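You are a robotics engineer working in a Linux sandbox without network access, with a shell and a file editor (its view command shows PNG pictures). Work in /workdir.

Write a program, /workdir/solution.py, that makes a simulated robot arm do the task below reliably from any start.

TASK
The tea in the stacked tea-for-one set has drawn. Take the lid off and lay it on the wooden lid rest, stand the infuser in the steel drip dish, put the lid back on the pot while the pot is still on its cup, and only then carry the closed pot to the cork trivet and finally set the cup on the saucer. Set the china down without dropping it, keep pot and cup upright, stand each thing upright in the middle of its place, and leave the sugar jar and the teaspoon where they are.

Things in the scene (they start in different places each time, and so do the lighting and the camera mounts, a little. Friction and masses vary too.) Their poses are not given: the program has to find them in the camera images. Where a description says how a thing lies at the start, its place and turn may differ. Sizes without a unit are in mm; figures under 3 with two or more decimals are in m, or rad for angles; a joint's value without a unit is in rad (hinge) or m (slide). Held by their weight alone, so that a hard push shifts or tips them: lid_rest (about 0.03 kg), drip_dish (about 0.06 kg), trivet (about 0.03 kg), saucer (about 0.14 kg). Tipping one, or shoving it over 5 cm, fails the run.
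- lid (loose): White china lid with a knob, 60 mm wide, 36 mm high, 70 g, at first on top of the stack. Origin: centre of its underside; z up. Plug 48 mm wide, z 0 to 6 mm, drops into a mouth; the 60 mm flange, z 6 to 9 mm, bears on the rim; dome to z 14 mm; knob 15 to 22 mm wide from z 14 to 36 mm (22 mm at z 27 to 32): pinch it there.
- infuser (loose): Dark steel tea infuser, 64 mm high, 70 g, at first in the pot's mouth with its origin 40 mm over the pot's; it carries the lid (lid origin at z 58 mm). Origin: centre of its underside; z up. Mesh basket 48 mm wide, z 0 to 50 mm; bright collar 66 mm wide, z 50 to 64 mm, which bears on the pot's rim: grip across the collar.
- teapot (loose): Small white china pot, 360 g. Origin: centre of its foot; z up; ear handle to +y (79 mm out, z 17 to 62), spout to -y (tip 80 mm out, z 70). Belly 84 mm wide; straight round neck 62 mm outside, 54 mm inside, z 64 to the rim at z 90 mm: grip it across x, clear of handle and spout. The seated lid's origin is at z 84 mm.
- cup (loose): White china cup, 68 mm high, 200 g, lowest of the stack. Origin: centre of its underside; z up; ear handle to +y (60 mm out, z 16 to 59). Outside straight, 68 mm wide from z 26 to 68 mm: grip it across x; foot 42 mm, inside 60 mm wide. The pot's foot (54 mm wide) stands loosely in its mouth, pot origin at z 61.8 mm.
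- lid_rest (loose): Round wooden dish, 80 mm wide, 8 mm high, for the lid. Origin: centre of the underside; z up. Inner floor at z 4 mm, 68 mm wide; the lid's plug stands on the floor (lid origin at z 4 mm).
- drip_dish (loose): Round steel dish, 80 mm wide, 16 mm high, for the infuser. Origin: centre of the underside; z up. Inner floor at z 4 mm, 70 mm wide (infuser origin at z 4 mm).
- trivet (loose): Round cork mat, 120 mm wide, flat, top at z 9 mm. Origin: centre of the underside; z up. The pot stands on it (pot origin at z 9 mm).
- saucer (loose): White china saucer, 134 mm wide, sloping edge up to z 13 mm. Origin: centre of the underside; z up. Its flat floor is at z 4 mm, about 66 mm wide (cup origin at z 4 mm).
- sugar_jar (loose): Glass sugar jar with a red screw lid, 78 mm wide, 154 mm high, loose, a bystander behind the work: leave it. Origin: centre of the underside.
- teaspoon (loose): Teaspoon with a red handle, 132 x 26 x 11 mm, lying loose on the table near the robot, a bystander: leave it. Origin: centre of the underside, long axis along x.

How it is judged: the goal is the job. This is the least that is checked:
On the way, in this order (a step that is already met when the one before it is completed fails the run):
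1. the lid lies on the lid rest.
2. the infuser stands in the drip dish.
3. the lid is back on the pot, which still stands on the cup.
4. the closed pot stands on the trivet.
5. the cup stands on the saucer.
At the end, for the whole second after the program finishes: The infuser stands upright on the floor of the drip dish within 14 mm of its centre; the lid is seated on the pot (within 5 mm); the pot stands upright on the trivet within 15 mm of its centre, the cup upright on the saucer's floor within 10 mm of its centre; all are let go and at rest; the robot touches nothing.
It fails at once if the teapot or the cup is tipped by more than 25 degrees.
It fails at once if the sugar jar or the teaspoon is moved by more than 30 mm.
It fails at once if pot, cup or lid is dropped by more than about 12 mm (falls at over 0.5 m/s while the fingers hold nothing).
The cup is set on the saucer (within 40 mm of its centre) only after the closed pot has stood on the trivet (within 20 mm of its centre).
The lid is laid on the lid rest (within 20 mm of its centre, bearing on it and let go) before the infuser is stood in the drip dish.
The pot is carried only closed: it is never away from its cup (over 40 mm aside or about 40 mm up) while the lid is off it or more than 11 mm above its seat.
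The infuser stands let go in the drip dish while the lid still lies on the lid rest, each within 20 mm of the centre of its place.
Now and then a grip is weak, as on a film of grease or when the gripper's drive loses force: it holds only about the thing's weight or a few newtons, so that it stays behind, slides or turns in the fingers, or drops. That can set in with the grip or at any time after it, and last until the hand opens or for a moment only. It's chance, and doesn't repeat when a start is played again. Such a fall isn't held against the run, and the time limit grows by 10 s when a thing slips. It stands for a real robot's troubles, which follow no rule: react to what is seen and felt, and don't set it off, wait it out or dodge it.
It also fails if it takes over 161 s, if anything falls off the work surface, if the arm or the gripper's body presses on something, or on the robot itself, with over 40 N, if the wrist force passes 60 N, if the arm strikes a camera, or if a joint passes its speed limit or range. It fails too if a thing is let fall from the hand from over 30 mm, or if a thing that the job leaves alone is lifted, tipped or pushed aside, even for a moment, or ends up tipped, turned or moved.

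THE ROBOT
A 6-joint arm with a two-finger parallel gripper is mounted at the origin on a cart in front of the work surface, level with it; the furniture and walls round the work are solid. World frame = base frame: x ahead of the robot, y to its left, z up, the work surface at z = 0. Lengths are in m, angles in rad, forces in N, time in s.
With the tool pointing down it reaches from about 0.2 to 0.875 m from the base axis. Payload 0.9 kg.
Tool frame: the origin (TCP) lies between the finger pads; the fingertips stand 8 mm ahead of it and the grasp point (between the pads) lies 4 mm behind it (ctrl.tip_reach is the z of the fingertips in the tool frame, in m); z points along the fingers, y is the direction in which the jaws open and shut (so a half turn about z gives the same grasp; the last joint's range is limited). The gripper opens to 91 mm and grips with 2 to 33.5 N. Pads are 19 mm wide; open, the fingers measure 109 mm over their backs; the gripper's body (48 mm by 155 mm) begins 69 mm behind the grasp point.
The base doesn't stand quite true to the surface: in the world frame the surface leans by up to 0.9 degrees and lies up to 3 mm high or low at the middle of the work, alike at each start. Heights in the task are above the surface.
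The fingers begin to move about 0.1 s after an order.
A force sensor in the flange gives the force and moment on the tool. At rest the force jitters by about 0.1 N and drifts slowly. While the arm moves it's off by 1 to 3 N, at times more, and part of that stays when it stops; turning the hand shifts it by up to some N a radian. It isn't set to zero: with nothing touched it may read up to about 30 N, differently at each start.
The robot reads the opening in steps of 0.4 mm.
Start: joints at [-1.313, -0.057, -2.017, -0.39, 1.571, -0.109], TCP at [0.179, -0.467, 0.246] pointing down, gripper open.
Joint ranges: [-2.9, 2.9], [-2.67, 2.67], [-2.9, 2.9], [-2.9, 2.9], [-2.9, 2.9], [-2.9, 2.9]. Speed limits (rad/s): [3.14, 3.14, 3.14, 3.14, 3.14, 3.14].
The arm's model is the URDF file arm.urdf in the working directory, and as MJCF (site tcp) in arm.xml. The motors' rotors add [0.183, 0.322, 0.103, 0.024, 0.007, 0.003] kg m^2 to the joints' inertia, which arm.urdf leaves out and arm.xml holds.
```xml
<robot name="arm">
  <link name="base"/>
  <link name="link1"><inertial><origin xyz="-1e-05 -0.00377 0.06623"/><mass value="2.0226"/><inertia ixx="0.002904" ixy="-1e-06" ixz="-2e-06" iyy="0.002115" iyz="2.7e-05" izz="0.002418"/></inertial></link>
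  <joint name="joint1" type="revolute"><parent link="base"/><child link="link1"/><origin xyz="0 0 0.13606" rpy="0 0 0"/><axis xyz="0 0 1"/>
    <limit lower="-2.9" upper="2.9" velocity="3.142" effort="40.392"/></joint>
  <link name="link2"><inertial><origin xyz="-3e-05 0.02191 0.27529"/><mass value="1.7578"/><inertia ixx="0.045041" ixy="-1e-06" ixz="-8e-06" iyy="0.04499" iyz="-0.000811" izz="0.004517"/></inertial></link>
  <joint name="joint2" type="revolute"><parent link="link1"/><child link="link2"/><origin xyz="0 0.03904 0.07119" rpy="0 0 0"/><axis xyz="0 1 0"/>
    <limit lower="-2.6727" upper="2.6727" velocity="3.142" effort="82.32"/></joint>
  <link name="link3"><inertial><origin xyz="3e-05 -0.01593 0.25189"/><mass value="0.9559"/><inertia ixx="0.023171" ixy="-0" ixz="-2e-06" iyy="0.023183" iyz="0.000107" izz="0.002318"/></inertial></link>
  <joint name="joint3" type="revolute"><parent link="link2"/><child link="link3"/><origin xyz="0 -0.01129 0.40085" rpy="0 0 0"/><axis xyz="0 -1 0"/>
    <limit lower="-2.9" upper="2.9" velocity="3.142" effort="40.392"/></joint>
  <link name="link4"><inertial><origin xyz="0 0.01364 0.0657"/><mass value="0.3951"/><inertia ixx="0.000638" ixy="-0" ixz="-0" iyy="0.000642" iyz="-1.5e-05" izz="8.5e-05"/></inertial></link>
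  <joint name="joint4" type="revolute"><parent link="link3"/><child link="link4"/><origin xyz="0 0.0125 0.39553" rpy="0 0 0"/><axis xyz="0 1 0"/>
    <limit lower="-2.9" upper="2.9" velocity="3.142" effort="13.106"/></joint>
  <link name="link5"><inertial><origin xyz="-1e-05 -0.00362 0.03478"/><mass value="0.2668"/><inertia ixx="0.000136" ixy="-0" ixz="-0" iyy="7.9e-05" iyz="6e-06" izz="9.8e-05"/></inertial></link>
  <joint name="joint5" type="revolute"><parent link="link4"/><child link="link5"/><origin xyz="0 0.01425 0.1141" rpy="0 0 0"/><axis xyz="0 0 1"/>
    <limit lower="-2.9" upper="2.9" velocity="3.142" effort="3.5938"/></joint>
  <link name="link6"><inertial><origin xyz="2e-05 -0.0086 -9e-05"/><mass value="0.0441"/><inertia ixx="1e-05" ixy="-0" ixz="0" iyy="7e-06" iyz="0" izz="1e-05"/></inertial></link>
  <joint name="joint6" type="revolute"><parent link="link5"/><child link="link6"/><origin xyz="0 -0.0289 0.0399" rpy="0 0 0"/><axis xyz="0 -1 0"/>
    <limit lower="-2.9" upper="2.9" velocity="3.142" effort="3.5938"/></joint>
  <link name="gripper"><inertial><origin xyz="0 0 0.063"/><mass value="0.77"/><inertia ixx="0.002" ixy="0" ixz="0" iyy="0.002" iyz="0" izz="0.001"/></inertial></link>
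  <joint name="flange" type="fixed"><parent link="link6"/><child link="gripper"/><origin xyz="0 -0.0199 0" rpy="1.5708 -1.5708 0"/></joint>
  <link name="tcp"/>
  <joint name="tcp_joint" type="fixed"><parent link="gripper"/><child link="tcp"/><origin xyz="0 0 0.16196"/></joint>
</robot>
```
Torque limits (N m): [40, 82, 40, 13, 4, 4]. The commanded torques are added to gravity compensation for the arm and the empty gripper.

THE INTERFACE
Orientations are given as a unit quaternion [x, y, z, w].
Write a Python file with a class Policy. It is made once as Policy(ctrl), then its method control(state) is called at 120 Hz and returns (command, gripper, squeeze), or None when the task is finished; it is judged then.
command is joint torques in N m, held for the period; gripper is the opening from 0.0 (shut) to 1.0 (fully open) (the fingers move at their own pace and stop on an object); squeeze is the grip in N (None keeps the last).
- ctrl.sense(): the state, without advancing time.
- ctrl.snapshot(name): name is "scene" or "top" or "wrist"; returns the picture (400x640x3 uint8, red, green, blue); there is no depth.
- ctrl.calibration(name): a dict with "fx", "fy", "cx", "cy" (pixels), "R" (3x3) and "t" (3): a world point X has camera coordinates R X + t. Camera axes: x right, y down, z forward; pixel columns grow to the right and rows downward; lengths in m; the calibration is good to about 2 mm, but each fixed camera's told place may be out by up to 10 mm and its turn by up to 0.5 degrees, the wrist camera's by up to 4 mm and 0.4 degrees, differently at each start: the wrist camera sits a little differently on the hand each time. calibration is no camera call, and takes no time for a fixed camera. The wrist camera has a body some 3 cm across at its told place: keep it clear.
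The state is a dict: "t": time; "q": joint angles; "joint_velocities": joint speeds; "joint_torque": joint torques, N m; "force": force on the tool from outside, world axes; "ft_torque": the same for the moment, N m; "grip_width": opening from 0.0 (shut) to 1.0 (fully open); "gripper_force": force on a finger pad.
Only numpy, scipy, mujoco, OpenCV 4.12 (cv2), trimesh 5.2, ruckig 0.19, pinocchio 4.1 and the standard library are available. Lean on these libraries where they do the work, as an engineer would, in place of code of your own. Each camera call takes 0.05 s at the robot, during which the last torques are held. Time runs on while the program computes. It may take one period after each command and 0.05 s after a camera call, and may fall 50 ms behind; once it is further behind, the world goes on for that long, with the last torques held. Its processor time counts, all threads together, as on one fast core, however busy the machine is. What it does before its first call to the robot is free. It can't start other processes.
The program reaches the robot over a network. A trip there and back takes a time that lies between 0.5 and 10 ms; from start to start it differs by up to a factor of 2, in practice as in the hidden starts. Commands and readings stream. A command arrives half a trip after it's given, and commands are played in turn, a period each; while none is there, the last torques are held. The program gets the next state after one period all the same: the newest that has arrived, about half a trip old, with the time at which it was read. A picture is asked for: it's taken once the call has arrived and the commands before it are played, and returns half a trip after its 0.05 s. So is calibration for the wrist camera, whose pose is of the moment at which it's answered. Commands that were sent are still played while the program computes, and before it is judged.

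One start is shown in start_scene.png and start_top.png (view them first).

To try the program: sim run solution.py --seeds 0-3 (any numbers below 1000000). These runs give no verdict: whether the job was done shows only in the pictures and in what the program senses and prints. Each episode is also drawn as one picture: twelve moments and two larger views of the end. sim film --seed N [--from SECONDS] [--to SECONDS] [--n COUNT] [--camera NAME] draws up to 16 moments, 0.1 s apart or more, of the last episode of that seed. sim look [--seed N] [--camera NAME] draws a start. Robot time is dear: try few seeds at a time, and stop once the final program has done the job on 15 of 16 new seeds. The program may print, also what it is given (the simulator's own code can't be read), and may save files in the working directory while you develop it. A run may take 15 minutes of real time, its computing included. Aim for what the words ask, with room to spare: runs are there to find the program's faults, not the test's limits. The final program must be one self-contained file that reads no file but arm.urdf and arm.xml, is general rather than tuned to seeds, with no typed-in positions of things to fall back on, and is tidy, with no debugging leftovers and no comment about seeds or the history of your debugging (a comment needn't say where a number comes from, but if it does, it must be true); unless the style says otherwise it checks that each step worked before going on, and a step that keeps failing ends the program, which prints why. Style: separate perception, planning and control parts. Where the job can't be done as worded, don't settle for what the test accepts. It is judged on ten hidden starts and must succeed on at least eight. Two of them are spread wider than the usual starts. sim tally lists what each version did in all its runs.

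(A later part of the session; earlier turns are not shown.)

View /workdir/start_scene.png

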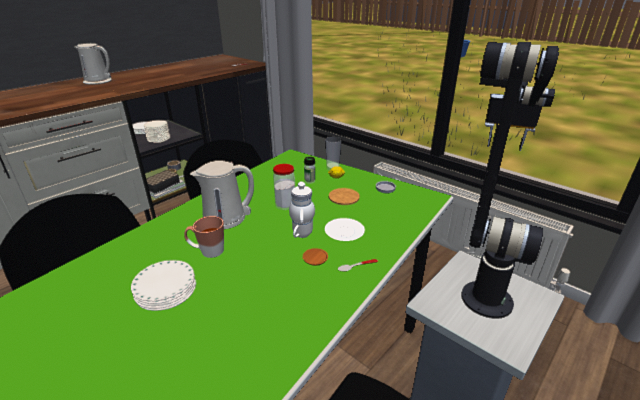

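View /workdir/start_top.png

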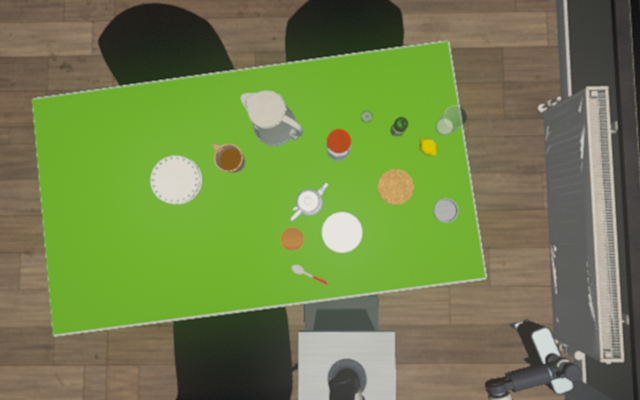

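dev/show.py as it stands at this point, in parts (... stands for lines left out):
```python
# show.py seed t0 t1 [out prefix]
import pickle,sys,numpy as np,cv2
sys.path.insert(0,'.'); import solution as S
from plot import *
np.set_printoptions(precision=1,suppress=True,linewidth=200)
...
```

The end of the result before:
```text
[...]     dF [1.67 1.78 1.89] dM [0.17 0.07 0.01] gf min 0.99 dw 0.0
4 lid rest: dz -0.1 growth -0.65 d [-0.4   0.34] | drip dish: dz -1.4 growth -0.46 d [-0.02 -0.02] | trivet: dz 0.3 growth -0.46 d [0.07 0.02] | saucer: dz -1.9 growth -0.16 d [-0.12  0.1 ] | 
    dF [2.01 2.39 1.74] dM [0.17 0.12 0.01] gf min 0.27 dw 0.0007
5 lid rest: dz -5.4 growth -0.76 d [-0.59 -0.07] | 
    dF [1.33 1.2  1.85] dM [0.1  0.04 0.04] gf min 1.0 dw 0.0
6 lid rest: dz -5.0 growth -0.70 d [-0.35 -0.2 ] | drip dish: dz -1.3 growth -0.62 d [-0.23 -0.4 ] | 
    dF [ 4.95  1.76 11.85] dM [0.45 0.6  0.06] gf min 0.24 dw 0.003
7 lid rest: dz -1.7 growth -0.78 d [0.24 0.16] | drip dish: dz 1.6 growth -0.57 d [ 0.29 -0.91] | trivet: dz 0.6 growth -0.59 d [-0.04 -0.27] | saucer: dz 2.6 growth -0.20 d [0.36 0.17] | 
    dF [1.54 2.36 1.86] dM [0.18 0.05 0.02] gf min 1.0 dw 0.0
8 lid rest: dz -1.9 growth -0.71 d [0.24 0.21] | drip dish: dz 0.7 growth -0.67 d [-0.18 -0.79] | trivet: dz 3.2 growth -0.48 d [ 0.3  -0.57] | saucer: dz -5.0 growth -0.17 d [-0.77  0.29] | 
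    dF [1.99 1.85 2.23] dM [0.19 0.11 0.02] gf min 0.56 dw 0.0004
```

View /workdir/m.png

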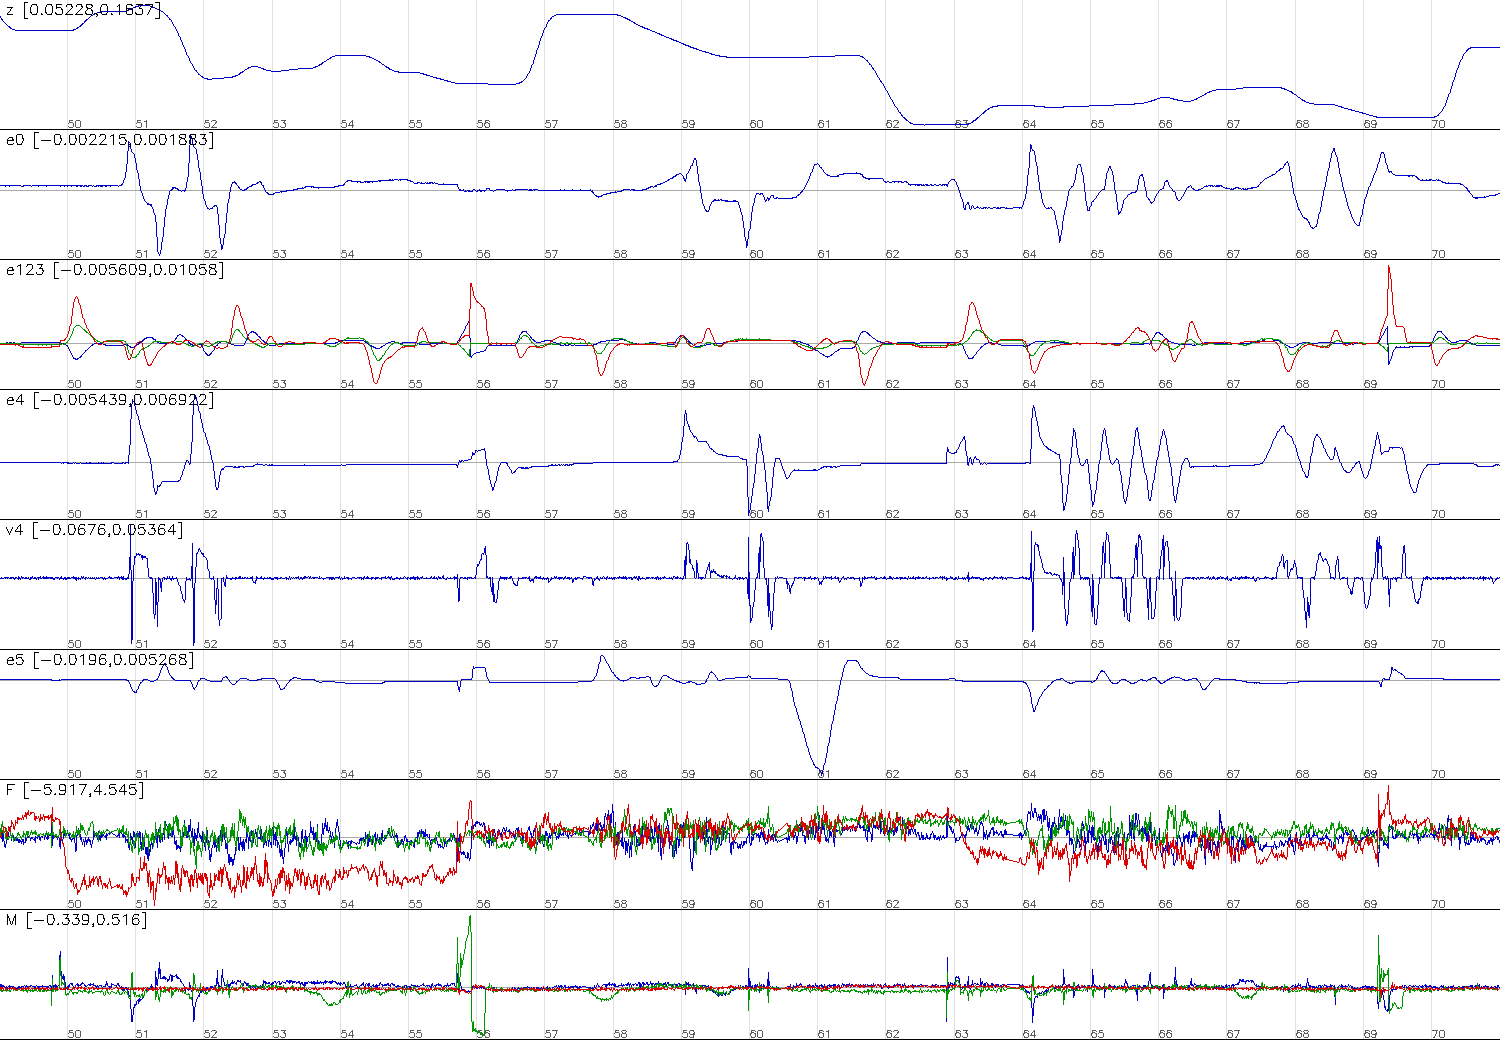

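```bash
cd /workdir; cat > dev/ev.py <<'E'
import pickle,sys,numpy as np
from scipy.ndimage import label,binary_closing
for s in sys.argv[1:]:
    L=pickle.load(open(f'data/s{s}.pkl','rb'))['log']
    m=binary_closing((L['held']>0)&(L['gripper_force']<.9*L['squeeze']),np.ones(10)); lab,n=label(m)
    for k in range(1,n+1):
        i=np.flatnonzero(lab==k); j=i[0]; t0=L['t'][np.flatnonzero(L['held'][:j]==0)[-1]]
        print(s,'t %.2f (grip+%.2f) dur %.2f held %.0f'%(L['t'][j],L['t'][j]-t0,L['t'][i[-1]]-L['t'][j],L['held'][j]*1e3),'gf',L['gripper_force'][j:j+30:3].round(1),'w',(L['grip_width'][i[[0,-1]]]*91).round(1),'until open' if L['held'][i[-1]+1]==0 else '')
E
python dev/ev.py 2 3 4 5 6 7 8; python dev/show.py 6 12 54 | grep -v "tool \[.* 9[0-9]\.[0-9 ]*\]"; grep -n "^class \|^def \|^# ===" solution.py
```

```text
4 t 17.07 (grip+1.91) dur 0.07 held 20 gf [14.9  7.5  5.8 20.2 20.  20.  20.  20.  20.  20. ] w [20.1 20.8] 
4 t 41.07 (grip+0.07) dur 0.61 held 20 gf [14.9  6.3  3.1  2.4  2.2  2.1  2.1  2.1  2.1  2.1] w [20.1  0.4] until open
5 t 23.17 (grip+0.11) dur 0.55 held 20 gf [14.9  7.3  5.6  5.1  4.9  4.8  4.8  4.8  4.8  4.8] w [20.1  0.4] until open
6 t 20.32 (grip+3.76) dur 0.07 held 20 gf [14.9  7.   5.2 20.2 20.  20.  20.  20.  20.  20. ] w [20.1 20.8] 
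8 t 36.74 (grip+0.07) dur 4.52 held 20 gf [16.8 12.9 11.7 11.4 11.3 11.2 11.2 11.2 11.2 11.2] w [20.1 20.5] until open
7 13.39 lid [ 672.6 -160.2  160.2] [-0.4 -0.3] tool [ -0.1   4.2 105.5] [16.6  0.5] [100. 100.]
9 17.34 lid [ 674.7 -158.9  180.4] [ 0.7 -1.2] tool [ 0.2 -0.3 25.4] [0.9 1. ] [80.  41.7]
10 21.43 lid [446.2 408.   33.4] [0.2 0.3] tool [ 0.6  0.4 29.4] [ 0.3 -0.1] [83.3 38.3]
15 37.78 infuser [517.   99.2   7.3] [-0.2 -0.2] tool [ -1.7   0.1 122.3] [-0.3  0.1] [100. 100.]
18 47.02 lid [445.1 408.   24.6] [ 0.5 -1.4] tool [-0.2 -0.4 26.5] [1.  0.9] [80.  41.7]
19 51.58 lid [ 673.7 -157.3  174.2] [-0.8 -1. ] tool [-0.6 -0.4 27. ] [0.9 0.8] [78.3 38.3]
29:class TaskFailure(Exception):
33:class GripFailure(Exception):
37:class Bump(Exception):
42:class Place:
52:class Thing:
94:class Pose:
105:def heading(angle):
110:def azimuth(point):
114:def aside(a, b):
119:def tool_rotation(yaw, pitch=0.0):
125:# ============================================================================
127:# ============================================================================
129:class View:
164:def level_grid(centre, reach, step):
175:class Overview:
253:def tilted_axis(slope):
258:def find_edges(view, channel, centre, axis, radius, sign, window):
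272:def circle_misfit(view, pixels, centre, axis, radius):
278:def place_edges(view, place, pos, window):
282:def place_misfit(view, place, pixels, pos, growth=0.0):
286:def rim_edges(view, thing, pose, window):
291:def rim_misfit(view, thing, edges, pos, axis):
296:def robust_fit(misfit, start, scale):
300:def fit_place(view, place, guess):
314:def spot_rims(view, thing, guess, reach, count=1):
333:def fit_rims(view, thing, guess, height_doubt=0.004, tilt_doubt=0.04):
348:def detect(view, thing, guess, reach, lookalikes=(), tries=3, **doubts):
368:def find_handle(views, thing, pos):
383:def calibrate(views, lid_views, places, lid):
419:# ============================================================================
421:# ============================================================================
424:class World:
454:def ear_offsets(thing):
459:def hand_shape(opening, held=None):
471:class Planner:
544:def trajectory(poses, speed):
559:# ============================================================================
561:# ============================================================================
563:class Kinematics:
594:class Servo:
639:class Robot:
755:# ============================================================================
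757:# ============================================================================
759:class Task:
959:def open_width(thing):
963:def to_tool(pose, tool_pos, tool_rot):
967:def to_world(pose, tool_pos, tool_rot):
971:class Policy:
```

```bash
cd /workdir; cat > dev/lat.py <<'E'
import pickle,sys,numpy as np
from scipy.ndimage import label
for s in sys.argv[1:]:
    L=pickle.load(open(f'data/s{s}.pkl','rb'))['log']
    vz=np.diff(L['pose'][:,2],prepend=0)*120; lab,n=label(abs(vz+.018)<1e-6); out=[]
    for k in range(1,n+1):
        i=np.flatnonzero(lab==k)
        if len(i)<25: continue
        e=np.linalg.norm((L['pose'][:,:2]-L['tcp'][:,:2])[i[:-20]],axis=1).max(); out.append('%.1f(%.0f)'%(e*1e3,1e3*(L['tcp'][i[0]-15,2]-L['tcp'][i[-1],2])))
    print(s,'lateral err (descent mm):',*out)
E
python dev/lat.py 2 3 4 5 6 7 8
python - <<'E'
import pickle,numpy as np
for s,a,b in[(4,41.0,41.6),(5,23.1,23.65)]:
    L=pickle.load(open(f'data/s{s}.pkl','rb'))['log']; i=np.flatnonzero((L['t']>a)&(L['t']<b))[::3]
    print([(round(float(z-L['tcp'][i[0],2])*1e3,1),round(float(w)*91,1)) for z,w in zip(L['tcp'][i,2],L['grip_width'][i])])
for s in range(2,9):
    L=pickle.load(open(f'data/s{s}.pkl','rb'))['log']; v=L['joint_velocities']; o=[]
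    for k in (0,1,2,3,5):
        m=(abs(v[:,k])>.03)&(L['held']==0); o.append(np.linalg.lstsq(np.c_[np.sign(v[m,k]),v[m,k]],L['tau'][m,k],rcond=None)[0].round(2))
    print(s,*o,'qmin',L['q'].min(0).round(2),L['q'].max(0).round(2))
E
```

```text
2 lateral err (descent mm): 0.9(9) 0.3(12) 0.3(11) 0.4(11) 0.3(10)
3 lateral err (descent mm): 0.2(11) 0.3(9) 0.2(11) 0.4(11) 1.1(12)
4 lateral err (descent mm): 0.2(10) 0.3(11) 0.9(11) 0.3(11) 0.9(11)
5 lateral err (descent mm): 0.3(15) 0.2(15) 0.2(15)
6 lateral err (descent mm): 1.1(15) 0.2(12) 0.3(10)
7 lateral err (descent mm): 0.3(11) 0.3(8) 0.2(10) 0.6(11) 0.6(6)
8 lateral err (descent mm): 0.2(11) 0.3(9) 1.5(11) 0.3(8) 0.2(14)
[(0.0, 20.1), (-0.0, 20.1), (0.0, 20.1), (0.0, 20.5), (0.0, 20.8), (0.1, 20.8), (0.3, 20.8), (0.7, 20.8), (1.4, 20.8), (2.4, 20.8), (3.4, 20.8), (4.6, 20.8), (5.9, 20.8), (7.2, 20.8), (8.5, 20.8), (9.9, 20.8), (11.3, 20.8), (12.6, 19.4), (14.4, 16.0), (16.3, 10.4), (17.3, 6.3), (17.7, 3.7), (17.7, 2.2), (17.5, 1.1)]
[(0.0, 20.1), (0.0, 20.1), (-0.0, 20.1), (0.0, 20.5), (0.1, 20.8), (0.4, 20.8), (1.0, 20.8), (1.8, 20.8), (2.8, 20.8), (3.8, 20.8), (4.9, 20.8), (6.2, 20.8), (7.5, 20.8), (8.9, 20.8), (10.3, 20.5), (11.7, 19.4), (14.2, 14.5), (16.7, 8.6), (17.7, 5.2), (17.8, 3.0), (17.7, 1.9), (17.4, 1.1)]
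2 [0.71 0.79] [1.78 1.61] [0.97 1.03] [0.32 0.73] [0.06 0.31] qmin [-1.31 -0.15 -2.38 -0.95  1.56 -1.7 ] [ 0.74  0.53 -1.53 -0.27  1.7   1.74]
3 [0.62 0.99] [1.83 1.27] [0.97 0.98] [0.32 0.72] [0.06 0.31] qmin [-1.31 -0.36 -2.54 -1.06  1.56 -1.69] [ 0.35  0.57 -1.48 -0.26  1.7   1.5 ]
4 [0.67 0.86] [1.9  1.29] [0.96 1.01] [0.32 0.73] [0.06 0.31] qmin [-1.31 -0.26 -2.37 -0.92  1.56 -1.69] [ 0.61  0.58 -1.57 -0.28  1.7   1.5 ]
5 [0.62 0.94] [1.71 1.6 ] [0.96 1.06] [0.33 0.72] [0.06 0.31] qmin [-1.31 -0.36 -2.24 -1.02  1.56 -1.7 ] [ 0.35  0.43 -1.45 -0.25  1.7   1.49]
6 [0.63 0.95] [2.01 0.9 ] [1.02 0.85] [0.32 0.74] [0.06 0.31] qmin [-1.31 -0.22 -2.17 -0.92  1.56 -1.67] [ 0.65  0.53 -1.42 -0.25  1.69  1.52]
7 [0.71 0.76] [1.75 1.48] [0.98 1.04] [0.32 0.72] [0.06 0.31] qmin [-1.31 -0.19 -2.37 -1.05  1.46 -1.71] [ 0.6   0.53 -1.58  0.04  1.58  1.47]
8 [0.64 0.94] [1.87 1.3 ] [1.   0.91] [0.32 0.72] [0.06 0.31] qmin [-1.31 -0.19 -2.32 -1.07  1.56 -1.69] [ 0.44  0.59 -1.5  -0.27  1.7   1.51]
```

```bash
cd /workdir; cp solution.py dev/v1.py; cat > dev/edit1.py <<'E'
s=open('dev/v1.py').read()
def rep(a,b):
    global s
    assert s.count(a)==1,(s.count(a),a); s=s.replace(a,b)
def between(a,b,new):
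    global s
    i=s.index(a); j=s.index(b,i); s=s[:i]+new+s[j:]
between('class GripFailure','@dataclass(frozen=True)\nclass Place','''class Trouble(Exception):
    """A motion was broken off: a bad grip, a slip or an unexpected force."""


''')
rep('"lid rest", 0.040','"lid rest", 0.03926'); rep('"drip dish", 0.040','"drip dish", 0.03939'); rep('"trivet", 0.060','"trivet", 0.05949'); rep('"saucer", 0.067','"saucer", 0.06683')
rep('LID_REST = Place','# Radii of places and rims are as measured in wrist pictures, which differ a little from the nominal ones.\nLID_REST = Place')
rep('grip_z=0.027, grip_width=0.021, squeeze=20.0, lift=0.018','grip_z=0.0255, grip_width=0.021, squeeze=20.0, lift=0.021')
rep('lift=0.062','lift=0.065'); rep('squeeze=30.0, lift=0.018','squeeze=30.0, lift=0.021'); rep('grip_z=0.052','grip_z=0.050'); rep('squeeze=25.0, lift=0.018','squeeze=25.0, lift=0.019')
rep('''        return np.arccos(np.clip(self.axis[2], -1, 1))
''','''        return np.arccos(np.clip(self.axis[2], -1, 1))

    def into(self, origin, rotation):
        """This world pose, expressed in another frame."""
        return Pose((self.pos - origin) @ rotation, self.axis @ rotation)

    def out_of(self, origin, rotation):
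        """This pose in the tool's frame, expressed in the world. Handles are held along the tool's x axis."""
        return Pose(origin + rotation @ self.pos, rotation @ self.axis, azimuth(rotation[:, 0]))
''')

# ---- perception
between('def place_misfit','def rim_edges','''def place_misfit(view, place, pixels, pos):
    return np.min([circle_misfit(view, pixels, pos + z * UP, UP, place.radius) for z in place.edge], 0)


''')
between('def fit_place','def spot_rims','''def fit_place(view, place, guess):
    """The position of a place near the guess, its height told by its size; None if it isn't there."""
    pos = guess.copy()
    for window in (0.028, 0.008, 0.004):
        pixels = place_edges(view, place, pos, window)
        if len(pixels) < len(SPOKES) / 3:
            return None
        pos[:2] = robust_fit(lambda xy: place_misfit(view, place, pixels, np.r_[xy, pos[2]]) * 0.004 / window,
                             pos[:2].copy(), 0.001)
    pos = robust_fit(lambda xyz: 2 * place_misfit(view, place, pixels, xyz), pos, 0.001)
    support = np.sum(np.abs(place_misfit(view, place, pixels, pos)) < 1.2)
    return pos if support >= 0.45 * len(SPOKES) and abs(pos[2] - guess[2]) < 0.025 else None


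''')
between('def detect(','def find_handle','''def best_fit(view, thing, guesses, least_shares, **doubts):
    """The best fit of the rims from the guessed poses that sees at least the given share of each; or None."""
    best, best_margin = None, 0.0
    for guess in guesses:
        pose, shares = fit_rims(view, thing, guess, **doubts)
        margins = shares - least_shares
        if margins.min() > 0 and margins.mean() > best_margin and abs(pose.pos[2] - guess.pos[2]) < 0.015:
            best, best_margin = pose, margins.mean()
        if best_margin > 0.24:
            break
    if best and best.tilt < 0.045:     # too small to tell from noise
        best = Pose(best.pos + np.mean([z for _, z, _ in thing.rims]) * (best.axis - UP))
    return best


def detect(view, thing, guess, reach, lookalikes=(), leaning=False):
    """The pose of a thing within reach of the guessed pose, or None.

    lookalikes are the centres of other rims, which are not to be taken for the thing's.
    """
    rim_z = thing.rims[0][1]

    def guesses():
        centres = [pos + rim_z * UP for pos in spot_rims(view, thing, guess.pos, reach, 4)]
        centres = [centre for centre in centres if all(
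            aside(view.on_plane(view.project(centre), other)[0], other) > 0.006 for other in lookalikes)]
        upright = [Pose(centre - rim_z * UP) for centre in centres]
        yield from upright[:1] + [guess] + upright[1:]
        if leaning:
            for centre in centres[:2]:
                for axis in map(tilted_axis, 0.3 * SPOKES[::10]):
                    yield Pose(centre - rim_z * axis, axis)

    doubts = dict(height_doubt=0.01, tilt_doubt=0.2) if leaning else {}
    pose = best_fit(view, thing, guesses(), (0.5, 0.45), **doubts)
    if pose and thing.ears:
        pose.handle = find_handle([view], thing, pose.pos)
    return pose


def detect_held(view, thing, expected):
    """The pose of a thing in the fingers, which hide part of it, allowing for its having slid; or None."""
    guesses = (replace(expected, pos=expected.pos - slide * UP) for slide in (0.0, 0.007, -0.006, 0.014, 0.021))
    return best_fit(view, thing, guesses, (0.45, 0.2) if thing is LID else (0.5, -0.1), height_doubt=0.008, tilt_doubt=0.1)


''')
rep("def spot_rims(view, thing, guess, reach, count=1):","def spot_rims(view, thing, guess, reach, count):")
between('def calibrate','# ====','''def calibrate(views, lid_views, places):
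    """Bundle adjustment of the wrist camera's mount error with the positions of the places and the lid."""
    outlines = []
    for view in views:
        for index, (place, pos) in enumerate(places.items()):
            pixels = place_edges(view, place, pos, 0.009)
            if len(pixels) > 0.6 * len(SPOKES):
                outlines.append((view, place, pixels, index))
    rims = [(view, rim_edges(view, LID, pose, 0.0015)) for view, pose in lid_views]
    doubt = np.array([0.003] * 3 + [0.006] * 3 + [0.02] * 2)

    def misfit(x):
        spots = x[8:].reshape(-1, 3)
        for view in views:
            view.correct(x[:6])
        return np.concatenate(
            [0.5 * place_misfit(view, place, pixels, spots[index]) for view, place, pixels, index in outlines]
            + [rim_misfit(view, LID, edges, spots[-1], tilted_axis(x[6:8])) for view, edges in rims]
            + [np.tile(x[:8] / doubt / 4, 32)])     # the prior is split up to keep it from being down-weighted

    start = np.concatenate([np.zeros(8), *places.values(), lid_views[0][1].pos])
    x = robust_fit(misfit, start, np.r_[doubt, [0.003] * (len(start) - 8)])
    for view in views:
        view.correct(x[:6])
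    return x[:6], Pose(x[-3:])


''')

# ---- planning
between('    def lookalikes','def ear_offsets','''    def lookalikes(self, thing):
        """Centres of the other rims that show the same pattern of edges as the thing's."""
        if thing in (LID, CLOSED_POT):
            return []
        return [self.places[DRIP_DISH] + DRIP_DISH.edge[1] * UP]

    def seat(self, target):
        """Where the origin of a thing goes on a place, or the lid's on the pot."""
        if target is POT:
            return self.things[POT].pos + LID_ON_POT * self.things[POT].axis
        return self.places[target] + target.floor * UP

    def from_edge(self, points):
        """How far inside the table's edge each point lies."""
        return np.array([cv2.pointPolygonTest(self.outline, point, True) for point in points[:, :2].tolist()])


''')
between('def ear_offsets','class Planner','''def ear_offsets(thing):
    """Where along its y axis, either way, a thing may have a handle or spout."""
    return [side * y for ends in thing.ears[-1:] for y, _ in ends for side in (1, -1)]


def hand_shape(opening, held=None, pitch=0.0):
    """Upright cylinders [x, y, radius, bottom] round the hand and its load, relative to the TCP."""
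    body = [[0.0, y, 0.030, 0.070] for y in np.linspace(-0.058, 0.058, 5)]
    camera = [[0.069, 0.0, 0.035, 0.115]]
    fingers = [[0.0, side * (opening / 2 + out), radius, bottom] for side in (-1, 1)
               for out, radius, bottom in ((0.004, 0.012, -0.008), (0.015, 0.022, 0.04))]
    shape = np.array(body + camera + fingers)
    shape[:, [0, 3]] = shape[:, [0, 3]] @ [[np.cos(pitch), np.sin(pitch)], [-np.sin(pitch), np.cos(pitch)]]
    if held is None:
        return shape
    load = [[0.0, 0.0, held.radius, -held.grip_z]] + [[y, 0.0, 0.012, 0.012 - held.grip_z] for y in ear_offsets(held)]
    return np.vstack([shape, load])


def open_width(thing):
    return min(MAX_OPENING, thing.grip_width + 0.03)


def holding_pose(in_hand, pos, yaw):
    """The tool pose that holds a thing upright with its origin at pos."""
    pitch = np.arctan2(in_hand.axis[0], -in_hand.axis[2])
    return np.r_[pos - tool_rotation(yaw, pitch) @ in_hand.pos, yaw, pitch]


''')
between('    def best_yaw','    def route','''    def best_yaw(self, thing, tcp, pitch, now, along=None):
        """The heading with most room and least turning for the hand round a thing, and that room.

        If 'along' is given, the heading keeps near that line.
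        """
        shape, obstacles = hand_shape(open_width(thing), thing, pitch), self.world.obstacles(thing)
        obstacles = obstacles[np.linalg.norm(obstacles[:, :2] - tcp[:2], axis=1) < 0.25]
        turns = np.linspace(-self.WRIST_RANGE, self.WRIST_RANGE, 101)
        yaws = azimuth(tcp) + turns
        side = self.side_gaps(np.tile(tcp[:2], (len(yaws), 1)), yaws, shape, obstacles)
        room = np.maximum(side, 2 * (tcp[2] + shape[:, 3:] - obstacles[:, 3]))
        room = room[:, np.ptp(room, axis=0) > 0.008].min(1, initial=1.0)    # only what turning can change
        cost = 8 * np.maximum(0, 1 - room / 0.04) ** 2 + np.abs(turns - now[3] + azimuth(now)) + 0.3 * turns ** 2
        if along is not None:
            cost += 200 * np.sin(yaws - along) ** 2
        return yaws[np.argmin(cost)], room[np.argmin(cost)]

    def grip_pose(self, thing, pose, now):
        """How the hand grips a thing: from straight above, or leaning if it is hemmed in."""
        tcp = pose.pos + thing.grip_z * pose.axis
        yaw, room = self.best_yaw(thing, tcp, 0.0, now, pose.handle if thing.ears else None)
        beside_stack = not thing.ears and 0.04 < aside(tcp, self.world.things[CUP].pos) < 0.11
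        if beside_stack and room < 0.01:
            options = [(*self.best_yaw(thing, tcp, pitch, now), pitch) for pitch in (-0.4, 0.4)]
            yaw, _, pitch = max(options, key=lambda option: option[1])
            return np.r_[tcp + 0.002 * UP, yaw, pitch]
        return np.r_[tcp, yaw, 0.0]

    def refuge(self, thing, pos, seats):
        """The nearest spot at which a thing now at pos can be put down: one of the seats, or bare table."""
        spots = np.array([self.world.surface(point) for point in level_grid(pos, 0.14, 0.02).reshape(-1, 3)])
        obstacles = self.world.obstacles(thing)
        gaps = np.linalg.norm(spots[:, None, :2] - obstacles[:, :2], axis=2) - obstacles[:, 2]
        free = (gaps > np.where(obstacles[:, 3] > 0.04, 0.09, thing.radius + 0.008)).all(1)
        reach = np.hypot(*spots[:, :2].T)
        free &= (self.world.from_edge(spots) > 0.06) & (reach > self.INNER_REACH) & (reach < self.OUTER_REACH)
        return min([*seats, *spots[free]], key=lambda spot: aside(spot, pos) + max(spot[2] - pos[2], 0.5 * (pos[2] - spot[2])))

''')
rep("    INNER_REACH = 0.33\n","    INNER_REACH = 0.35\n    OUTER_REACH = 0.78\n")
rep("    TOP_MARGIN = 0.014\n","    LOAD_TOP_MARGIN = 0.014\n    HAND_TOP_MARGIN = 0.026\n    CARRY_HEIGHT = 0.018\n")
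between('    def route','        chord = ','''    def route(self, start, goal, held=None):
        """Poses from start to goal: the cheapest of a family of arcs, raised where something is in the way."""
        carrying, obstacles = held is not None, self.world.obstacles(held)
        shape = np.unique(np.vstack([hand_shape(held.grip_width if held else MAX_OPENING, held, round(pitch, 1))
                                     for pitch in (start[4], goal[4])]), axis=0)
''')
between("        clear = obstacles[:, 3] - shape","        z[[0, -1]]",'''        clear = obstacles[:, 3] - shape[:, 3:] + (self.LOAD_TOP_MARGIN if carrying else self.HAND_TOP_MARGIN)
        # What the hand has to stand beside at either end need not be given a wider berth on the way.
        margin = np.full(clear.shape, self.SIDE_MARGIN)
        for end in (0, -1):
            beside = (path[end, 2] < clear - 0.005) & (side[end] > 0.008)
            margin = np.where(beside, np.minimum(margin, side[end] - 0.001), margin)
        table = self.world.plane[0] + path[:, :2] @ self.world.plane[1:] - shape[:, 3].min()
        z = np.maximum(np.where(side < margin, clear, 0.0).max((1, 2), initial=0.0),
                       table + self.CARRY_HEIGHT if carrying else path[:, 2])
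''')
rep("maximum_filter1d(z, 3 if carrying else 1)","maximum_filter1d(z, 3)")
between("        weight = 1 + 300","        return steps @",'''        reach = np.hypot(*path[:, :2].T)
        weight = 1 + 300 * np.abs(reach - np.clip(reach, self.INNER_REACH, self.OUTER_REACH))
        if carrying:
            below = np.linalg.norm(path[:, None, :2] - obstacles[:, :2], axis=2) - obstacles[:, 2]
            weight += 30 * (path[:, 2] - table) + 2.0 * (below < 0.045).any(1)
            weight += 100 * np.maximum(0, 0.08 - self.world.from_edge(path))
''')

# ---- control
rep("    TORQUE_LIMIT","    # Errors at which friction is fully made up for; wider where gravity does not take up the backlash.\n    ERROR_BAND = np.array([0.0025, 0.0007, 0.0007, 0.0007, 0.008, 0.002])\n    TORQUE_LIMIT")
rep("error / 0.0007)","error / self.ERROR_BAND)"); rep("np.clip(error / 0.001, -1, 1)","np.tanh(error / self.ERROR_BAND)"); rep("self.integral + 1.5 * dry","self.integral + 1.3 * dry")
rep("25.0, 8.0, 5.0])","25.0, 3.0, 5.0])")
rep("    BUMP_FORCE = 12.0\n    TOUCH_FORCE = 2.0\n","    BUMP_FORCE = 9.0\n    TUG_MOMENT = 0.5\n    TOUCH_FORCE = 1.5\n")
rep('''deque([self.state["force"]] * 40, maxlen=40)''','''deque([np.r_[self.state["force"], self.state["ft_torque"]]] * 40, maxlen=40)''')
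rep('''self.forces.append(state["force"])''','''self.forces.append(np.r_[state["force"], state["ft_torque"]])''')
rep('''    def force(self, count):
        """Mean of the latest force readings."""''','''    def wrench(self, count):
        """Mean of the latest force and moment readings."""''')
s=s.replace("self.forces","self.wrenches").replace("self.force(","self.wrench(")
between("    def trouble(self)","    def grip(self",'''    def holding(self):
        return self.held_width is not None and self.width() > self.held_width - 0.006

    def grip_is_weak(self):
        return self.state["gripper_force"] < 0.7 * self.squeeze

    def trouble(self, wary):
        """What, if anything, calls for a stop. When wary, a first sign of a failing grip is enough."""
        if self.held_width is not None and not self.holding():
            return Trouble("it slipped out of the fingers")
        jolt = self.wrench(4) - self.wrench(40)
        if np.linalg.norm(jolt[:3]) > self.BUMP_FORCE:
            return Trouble("the hand met something")
        if wary and self.grip_is_weak():
            return Trouble("the grip went weak")
        if wary and np.linalg.norm(jolt[3:]) > self.TUG_MOMENT:
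            return Trouble("something tugged at it")
        return None

    def move(self, poses, speed=0.32, wary=False):
        """Follow a polyline from the present pose. In trouble, brake along it and raise."""
        samples = trajectory(np.vstack([self.pose, poses]), speed)
        index, rate, trouble = 0.0, 1.0, None
        while index < len(samples) - 1 and rate > 0:
            low = int(index)
            self.pose = samples[low] + (index - low) * (samples[low + 1] - samples[low])
            yield
            trouble = trouble or self.trouble(wary)
            if trouble:
                rate -= DT / self.BRAKE_TIME
            index += rate
        if trouble:
            raise trouble

    def rise(self, height, speed, wary=False):
        yield from self.move(self.pose + [0, 0, height, 0, 0], speed, wary)

''')
rep("    TOUCH_SPEED = 0.018\n","    TOUCH_SPEED = 0.018\n    BRAKE_TIME = 0.13\n")
between("            if isinstance(trouble","            push =",'''            if not self.holding():
                raise Trouble("it slipped out of the fingers")
''')
rep("lag > 0.001) or push > 4 *","lag > 0.0009) or push > 4 *")

# ---- task
between("class Task:","class Policy",'''class Task:
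    """The job, step by step."""

    ATTEMPTS = 5
    SURVEY_HEIGHT = 0.27
    HOVER = 0.065       # from the grip up to where a thing is looked at
    ARRIVAL = 0.027     # a carried thing arrives this far above its seat
    APPROACH = 0.009    # the last stretch of a descent, made by feel
    TOLERANCE = {LID_REST: 0.008, DRIP_DISH: 0.008, POT: 0.004, TRIVET: 0.008, SAUCER: 0.006}

    def __init__(self, robot):
        self.robot = robot
        self.mount_error = np.zeros(6)
        self.world = self.planner = None
        self.in_hand = None         # pose of the held thing in the tool's frame
        self.disturbed = False      # whether something has fallen, and may have shifted a place

    def run(self):
        try:
            yield from self.survey()
            things = self.world.things
            yield from self.transfer(LID, LID_REST)
            yield from self.transfer(INFUSER, DRIP_DISH)
            yield from self.remeasure(POT)
            yield from self.transfer(LID, POT)
            del things[LID]
            things[CLOSED_POT] = things.pop(POT)
            yield from self.transfer(CLOSED_POT, TRIVET)
            yield from self.transfer(CUP, SAUCER)
            self.report("The job is done.")
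        except (TaskFailure, Trouble) as failure:
            self.report(f"Giving up: {failure}.")
        yield from self.robot.settle()

    def report(self, text):
        print(f"[{self.robot.state['t']:5.1f} s] {text}")

    def look(self):
        yield from self.robot.settle()
        return self.robot.picture("wrist", self.mount_error)

    def travel(self, goal):
        """Move the empty hand to a pose."""
        now = self.robot.pose
        straight = aside(goal, now) < 0.006 and np.abs(goal - now)[3:].max() < 0.15
        yield from self.robot.move(goal if straight else self.planner.route(now, goal))

    # ---- finding things ----

    def survey(self):
        """Find the places and the stack, calibrate the wrist camera on them and set up the world model."""
        robot = self.robot
        overview = Overview(robot.picture("top"))
        candidates = overview.candidates()
        for item, spots in candidates.items():
            if not spots:
                raise TaskFailure(f"the top camera shows no {item.name}")

        def tour_length(order):
            stops = [robot.pose] + [candidates[item][0] for item in (*order, LID)]
            return sum(map(aside, stops, stops[1:]))

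        yield from robot.rise(self.SURVEY_HEIGHT - robot.pose[2], 0.3)
        views, rough, found = {}, {}, {}
        for item in (*min(permutations(PLACES), key=tour_length), LID):
            rough[item], found[item], views[item] = yield from self.identify(item, candidates[item])
        lid_views = [(views.pop(LID), found.pop(LID))]
        lid_views += yield from self.circle_lid(lid_views[0][1])
        stack_views = [view for view, _ in lid_views]

        self.mount_error, lid = calibrate([*views.values(), *stack_views], lid_views, found)
        places = {place: fit_place(views[place], place, found[place]) for place in PLACES}
        if any(pos is None for pos in places.values()):
            raise TaskFailure("the wrist camera's calibration does not fit its pictures")
        self.world = build_world(overview, rough, places, lid, stack_views)
        self.planner = Planner(self.world)

    def identify(self, item, spots):
        """Look at the spots in turn until the item is at one. Returns the spot, the fit and the view."""
        robot = self.robot
        for spot in spots:
            goal = np.r_[spot[:2], self.SURVEY_HEIGHT, azimuth(spot) - (1.6 if item is LID else 0.4), 0.0]
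            middle = (robot.pose + goal) / 2
            middle[:2] *= max(1.0, 0.38 / np.hypot(*middle[:2]))
            yield from robot.move([middle, goal], 0.4)
            view = yield from self.look()
            fit = detect(view, LID, Pose(spot), 0.055) if item is LID else fit_place(view, item, spot)
            if fit is not None:
                return spot, fit, view
        raise TaskFailure(f"the wrist camera finds no {item.name}")

    def circle_lid(self, lid):
        """See the lid with the hand turned and leaning, which brings out the camera's mount error."""
        sightings = []
        lean = 0.3 if np.hypot(*lid.pos[:2]) > 0.52 else -0.3
        for turn, pitch in ((1.6, 0.0), (0.0, lean)):
            yaw = azimuth(lid.pos) + turn
            yield from self.robot.move(np.r_[lid.pos - 0.105 * tool_rotation(yaw, pitch)[:, 2], yaw, pitch])
            view = yield from self.look()
            if pose := detect(view, LID, lid, 0.02):
                sightings.append((view, pose))
        if not sightings:
            raise TaskFailure("the lid was not seen from enough sides to calibrate the wrist camera")
        return sightings

    def inspect(self, thing, guess):
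        """Look closely at where a thing is thought to be; returns its pose or None."""
        robot = self.robot
        hover = self.planner.grip_pose(thing, guess, robot.pose)
        hover[:3] -= self.HOVER * tool_rotation(*hover[3:])[:, 2]
        robot.opening = MAX_OPENING
        if np.linalg.norm((hover - robot.pose)[:3]) > 0.012:
            yield from self.travel(hover)
        if robot.width() < MAX_OPENING - 0.003:
            yield from robot.await_fingers()
        view = yield from self.look()
        lookalikes = self.world.lookalikes(thing)
        return detect(view, thing, guess, 0.025, lookalikes) or detect(view, thing, guess, 0.04, lookalikes, True)

    def search(self, thing, last_seen):
        """Look from high up for a thing that has fallen onto the table or the stack; returns its pose or None."""
        robot, world = self.robot, self.world
        robot.opening = MAX_OPENING
        yield from robot.rise(max(0.0, self.SURVEY_HEIGHT - robot.pose[2]), 0.25)
        guesses = [(world.surface(last_seen) + 0.004 * UP, 0.2)]
        if aside(last_seen, world.things[CUP].pos) < 0.1:
            guesses[:0] = [(world.things[CUP].pos + z * UP, 0.04) for z in PERCHES.get(thing, ())]
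        for step, turn in ((0.0, 0.0), (0.08, -1.6), (0.08, 0.0), (0.08, 1.6), (-0.1, 0.0)):
            yaw = azimuth(last_seen) + turn
            spot = (last_seen + step * heading(yaw))[:2]
            spot *= np.clip(np.hypot(*spot), Planner.INNER_REACH, Planner.OUTER_REACH) / np.hypot(*spot)
            yield from robot.move(np.r_[spot, self.SURVEY_HEIGHT, yaw, 0.0])
            view = yield from self.look()
            for pos, reach in guesses:
                if pose := detect(view, thing, Pose(pos), reach, world.lookalikes(thing), leaning=True):
                    return pose
                yield from robot.settle()
        return None

    def find(self, thing):
        """Measure a thing's pose, searching for it if it has fallen or is not where it was."""
        known = self.world.things[thing]
        pose = None if known.fallen else (yield from self.inspect(thing, known))
        if pose is None:
            rough = yield from self.search(thing, known.pos)
            if rough:
                self.world.things[thing] = rough
                pose = yield from self.inspect(thing, rough)
        if pose is None:
            raise TaskFailure(f"the {thing.name} is nowhere to be found upright")
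        self.world.things[thing] = pose
        return pose

    def remeasure(self, target):
        """Look afresh at the pot's mouth or at a place."""
        if target is POT:
            yield from self.find(POT)
            return
        known = self.world.places[target]
        yield from self.travel(np.r_[known[:2], 0.22, azimuth(known), 0.0])
        pos = fit_place((yield from self.look()), target, known)
        if pos is not None:     # it may be hidden by what fell on it
            self.world.places[target] = np.r_[pos[:2], known[2]]

    # ---- moving things ----

    def transfer(self, thing, target):
        """Put a thing on a target, until the camera confirms that it stands upright in the middle."""
        for attempt in range(self.ATTEMPTS + 1):
            pose = yield from self.find(thing)
            if target in self.in_doubt:
                self.in_doubt.remove(target)
                if target is not POT or aside(pose.pos, self.world.seat(POT)) > 0.05:
                    yield from self.remeasure(target)
            seat = self.world.seat(target)
            off = aside(pose.pos, seat)
            if off < self.TOLERANCE[target] and abs(pose.pos[2] - seat[2]) < 0.005 and pose.tilt < 0.07:
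                self.report(f"The {thing.name} is on the {target.name}, {1000 * off:.1f} mm off centre.")
                return
            if attempt < self.ATTEMPTS:
                yield from self.convey(thing, pose, seat)
        raise TaskFailure(f"the {thing.name} is not on the {target.name} after {self.ATTEMPTS} tries")

    def convey(self, thing, pose, seat):
        """One try at moving a thing. However it goes, it ends with the hand empty and above the thing."""
        robot = self.robot
        try:
            yield from self.pick(thing, pose)
            yield from self.carry(thing, seat, wary=True)
            yield from self.set_down(thing, seat)
        except Trouble as trouble:
            self.report(f"Trouble with the {thing.name}: {trouble}.")
            if robot.held_width is not None:
                yield from self.rescue(thing, [pose.pos, seat])
        yield from robot.release(open_width(thing))
        yield from robot.move(robot.pose - np.r_[self.HOVER * robot.tool()[1][:, 2], 0, 0], 0.25)

    def rescue(self, thing, seats):
        """Put a badly held thing down at the nearest safe spot, or note where it fell."""
        robot, world = self.robot, self.world
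        try:
            held = yield from self.check_hold(thing)
            refuge = self.planner.refuge(thing, held.pos, seats)
            if aside(held.pos, refuge) > 0.005:
                yield from self.carry(thing, refuge, wary=False)
            yield from self.set_down(thing, refuge)
            return
        except Trouble as trouble:
            self.report(f"The {thing.name} could not be put down as planned: {trouble}.")
        held = self.in_hand.out_of(*robot.tool())
        if robot.holding():
            with suppress(Trouble):     # raised only once the hand is empty
                yield from robot.touch_down(held.pos[2] - world.surface(held.pos)[2] + 0.003)
        world.things[thing] = replace(held, fallen=True)
        self.in_doubt |= {target for target in self.TOLERANCE if target in (*PLACES, *world.things)
                          and aside(world.seat(target), held.pos) < 0.15}

    def pick(self, thing, pose):
        """Grip a thing and lift it free."""
        robot = self.robot
        grip = self.planner.grip_pose(thing, pose, robot.pose)
        above = grip - np.r_[self.HOVER * tool_rotation(*grip[3:])[:, 2], 0, 0]
        robot.opening = open_width(thing)
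        if aside(above, robot.pose) > 0.004 or np.abs(above - robot.pose)[3:].max() > 0.1:
            yield from self.travel(above)
        yield from robot.move([above, grip], 0.12)
        yield from robot.settle()
        width = yield from robot.grip(thing.squeeze)
        if abs(width - thing.grip_width) > 0.005:
            raise Trouble(f"the fingers closed to {1000 * width:.0f} mm")
        # The pads centre the thing between them and turn its axis into their plane.
        seen = pose.into(*robot.tool())
        axis = seen.axis * [1, 0, 1]
        self.in_hand = Pose(seen.pos * [1, 0, 1], axis / np.linalg.norm(axis))
        robot.held_width, robot.payload = width, thing.mass
        on_table = pose.pos[2] < self.world.surface(pose.pos)[2] + 0.03
        yield from robot.rise(min(thing.lift, self.ARRIVAL) if on_table else thing.lift, 0.1, wary=True)
        yield from self.check_hold(thing, max_slide=0.006)

    def check_hold(self, thing, max_slide=np.inf):
        """See how the thing sits in the hand; returns its pose."""
        robot = self.robot
        if not robot.holding():
            raise Trouble("it slipped out of the fingers")
        view = yield from self.look()
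        expected = self.in_hand.out_of(*robot.tool())
        pose = detect_held(view, thing, expected)
        if pose is None:
            raise Trouble("it is not seen in the hand")
        self.in_hand = pose.into(*robot.tool())
        if expected.pos[2] - pose.pos[2] > max_slide:
            raise Trouble("it slid in the fingers")
        return pose

    def carry(self, thing, seat, wary):
        """Bring the held thing to just above a seat."""
        robot = self.robot
        seated = holding_pose(self.in_hand, seat, robot.pose[3])
        yaw, _ = self.planner.best_yaw(thing, np.r_[seat[:2], seated[2]], seated[4], robot.pose)
        above = holding_pose(self.in_hand, seat + self.ARRIVAL * UP, yaw)
        slide = self.in_hand.pos[2] - thing.grip_z
        yield from robot.move(self.planner.route(robot.pose, above, thing, max(0.0, slide)), 0.22, wary)
        yield from self.check_hold(thing)

    def set_down(self, thing, seat):
        """Lower the held thing onto the seat under it, until it is felt or seen to stand."""
        robot = self.robot
        gap = self.in_hand.out_of(*robot.tool()).pos[2] - seat[2]
        if gap > self.APPROACH + 0.003:
            yield from robot.move(holding_pose(self.in_hand, seat + self.APPROACH * UP, robot.pose[3]),
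                                  np.clip(2.5 * gap, 0.08, 0.2))
            gap = self.APPROACH
        for depth in (max(gap, 0.0) + 0.005, 0.005, 0.005):
            if (yield from robot.touch_down(depth)):
                break
            before = self.in_hand.pos[2]
            yield from self.check_hold(thing)
            if self.in_hand.pos[2] < before - 0.0025:   # a weak grip slides down a thing that stands
                break
        else:
            raise Trouble("it met no support")
        self.world.things[thing] = replace(self.in_hand.out_of(*robot.tool()), axis=UP)


''')
rep("        self.disturbed = False      # whether something has fallen, and may have shifted a place","        self.in_doubt = set()       # targets that a falling thing may have shifted")
rep("from dataclasses","from contextlib import suppress\nfrom dataclasses")
rep("    handle: float = 0.0\n","    handle: float = 0.0\n    fallen: bool = False    # then this is only where it left the hand\n")
rep("\nCLOSED_POT = replace","\nCLOSED_POT = replace")
rep("for radius, z, sign in LID.rims))\n","""for radius, z, sign in LID.rims))

# Heights above the cup's origin at which a thing that falls onto the stack can come to rest.
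PERCHES = {LID: (LID_ON_STACK, POT_ON_CUP + LID_ON_POT),
           INFUSER: (POT_ON_CUP + INFUSER_IN_POT, POT_ON_CUP + POT.height, POT_ON_CUP + 0.065),
           POT: (POT_ON_CUP,), CLOSED_POT: (POT_ON_CUP,)}
""")
rep("def ear_offsets",'''def build_world(overview, rough, places, lid, stack_views):
    """The world model from the top camera's overview and rough positions and the wrist camera's exact ones."""
    cup = lid.pos - LID_ON_STACK * UP
    pot = cup + POT_ON_CUP * UP
    things = {LID: lid, INFUSER: Pose(pot + INFUSER_IN_POT * UP),
              POT: Pose(pot, handle=find_handle(stack_views, POT, pot)),
              CUP: Pose(cup, handle=find_handle(stack_views, CUP, cup))}

    feet = np.array([cup, *places.values()])
    level_prior = 0.08 * np.eye(3)[1:]
    plane = np.linalg.lstsq(np.r_[np.c_[np.ones(len(feet)), feet[:, :2]], level_prior], np.r_[feet[:, 2], 0, 0])[0]

    top_error = np.mean([places[place] - rough[place] for place in PLACES], axis=0)[:2]
    stack = (np.r_[rough[LID][:2], pot[2] + 0.05], 0.105)
    clutter = overview.clutter([stack] + [(rough[place], place.radius + 0.012) for place in PLACES])
    clutter[:, :2] += top_error
    return World(overview.outline + np.float32(top_error), plane, clutter, places, things)


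def ear_offsets''')
rep('''held=None):
        """Poses from start to goal: the cheapest of a family of arcs, raised where something is in the way."""''','''held=None, slide=0.0):
        """Poses from start to goal: the cheapest of a family of arcs, raised where something is in the way.

        slide is how much lower than usual the held thing hangs.
        """''')
rep("goal[4])]), axis=0)\n","goal[4])]), axis=0) - [0, 0, 0, slide]\n")
open('solution.py','w').write(s)
E
python dev/edit1.py && python -c "import solution" && dev/go.sh 6
```

```text
Traceback (most recent call last):
  File "<string>", line 1, in <module>
    import solution
  File "/workdir/solution.py", line 226
    return np.min([circle_misfit(view, pixels, pos + z * UP, UP, place.radius) for z in place.edge], 0)
IndentationError: expected an indented block after function definition on line 225
```

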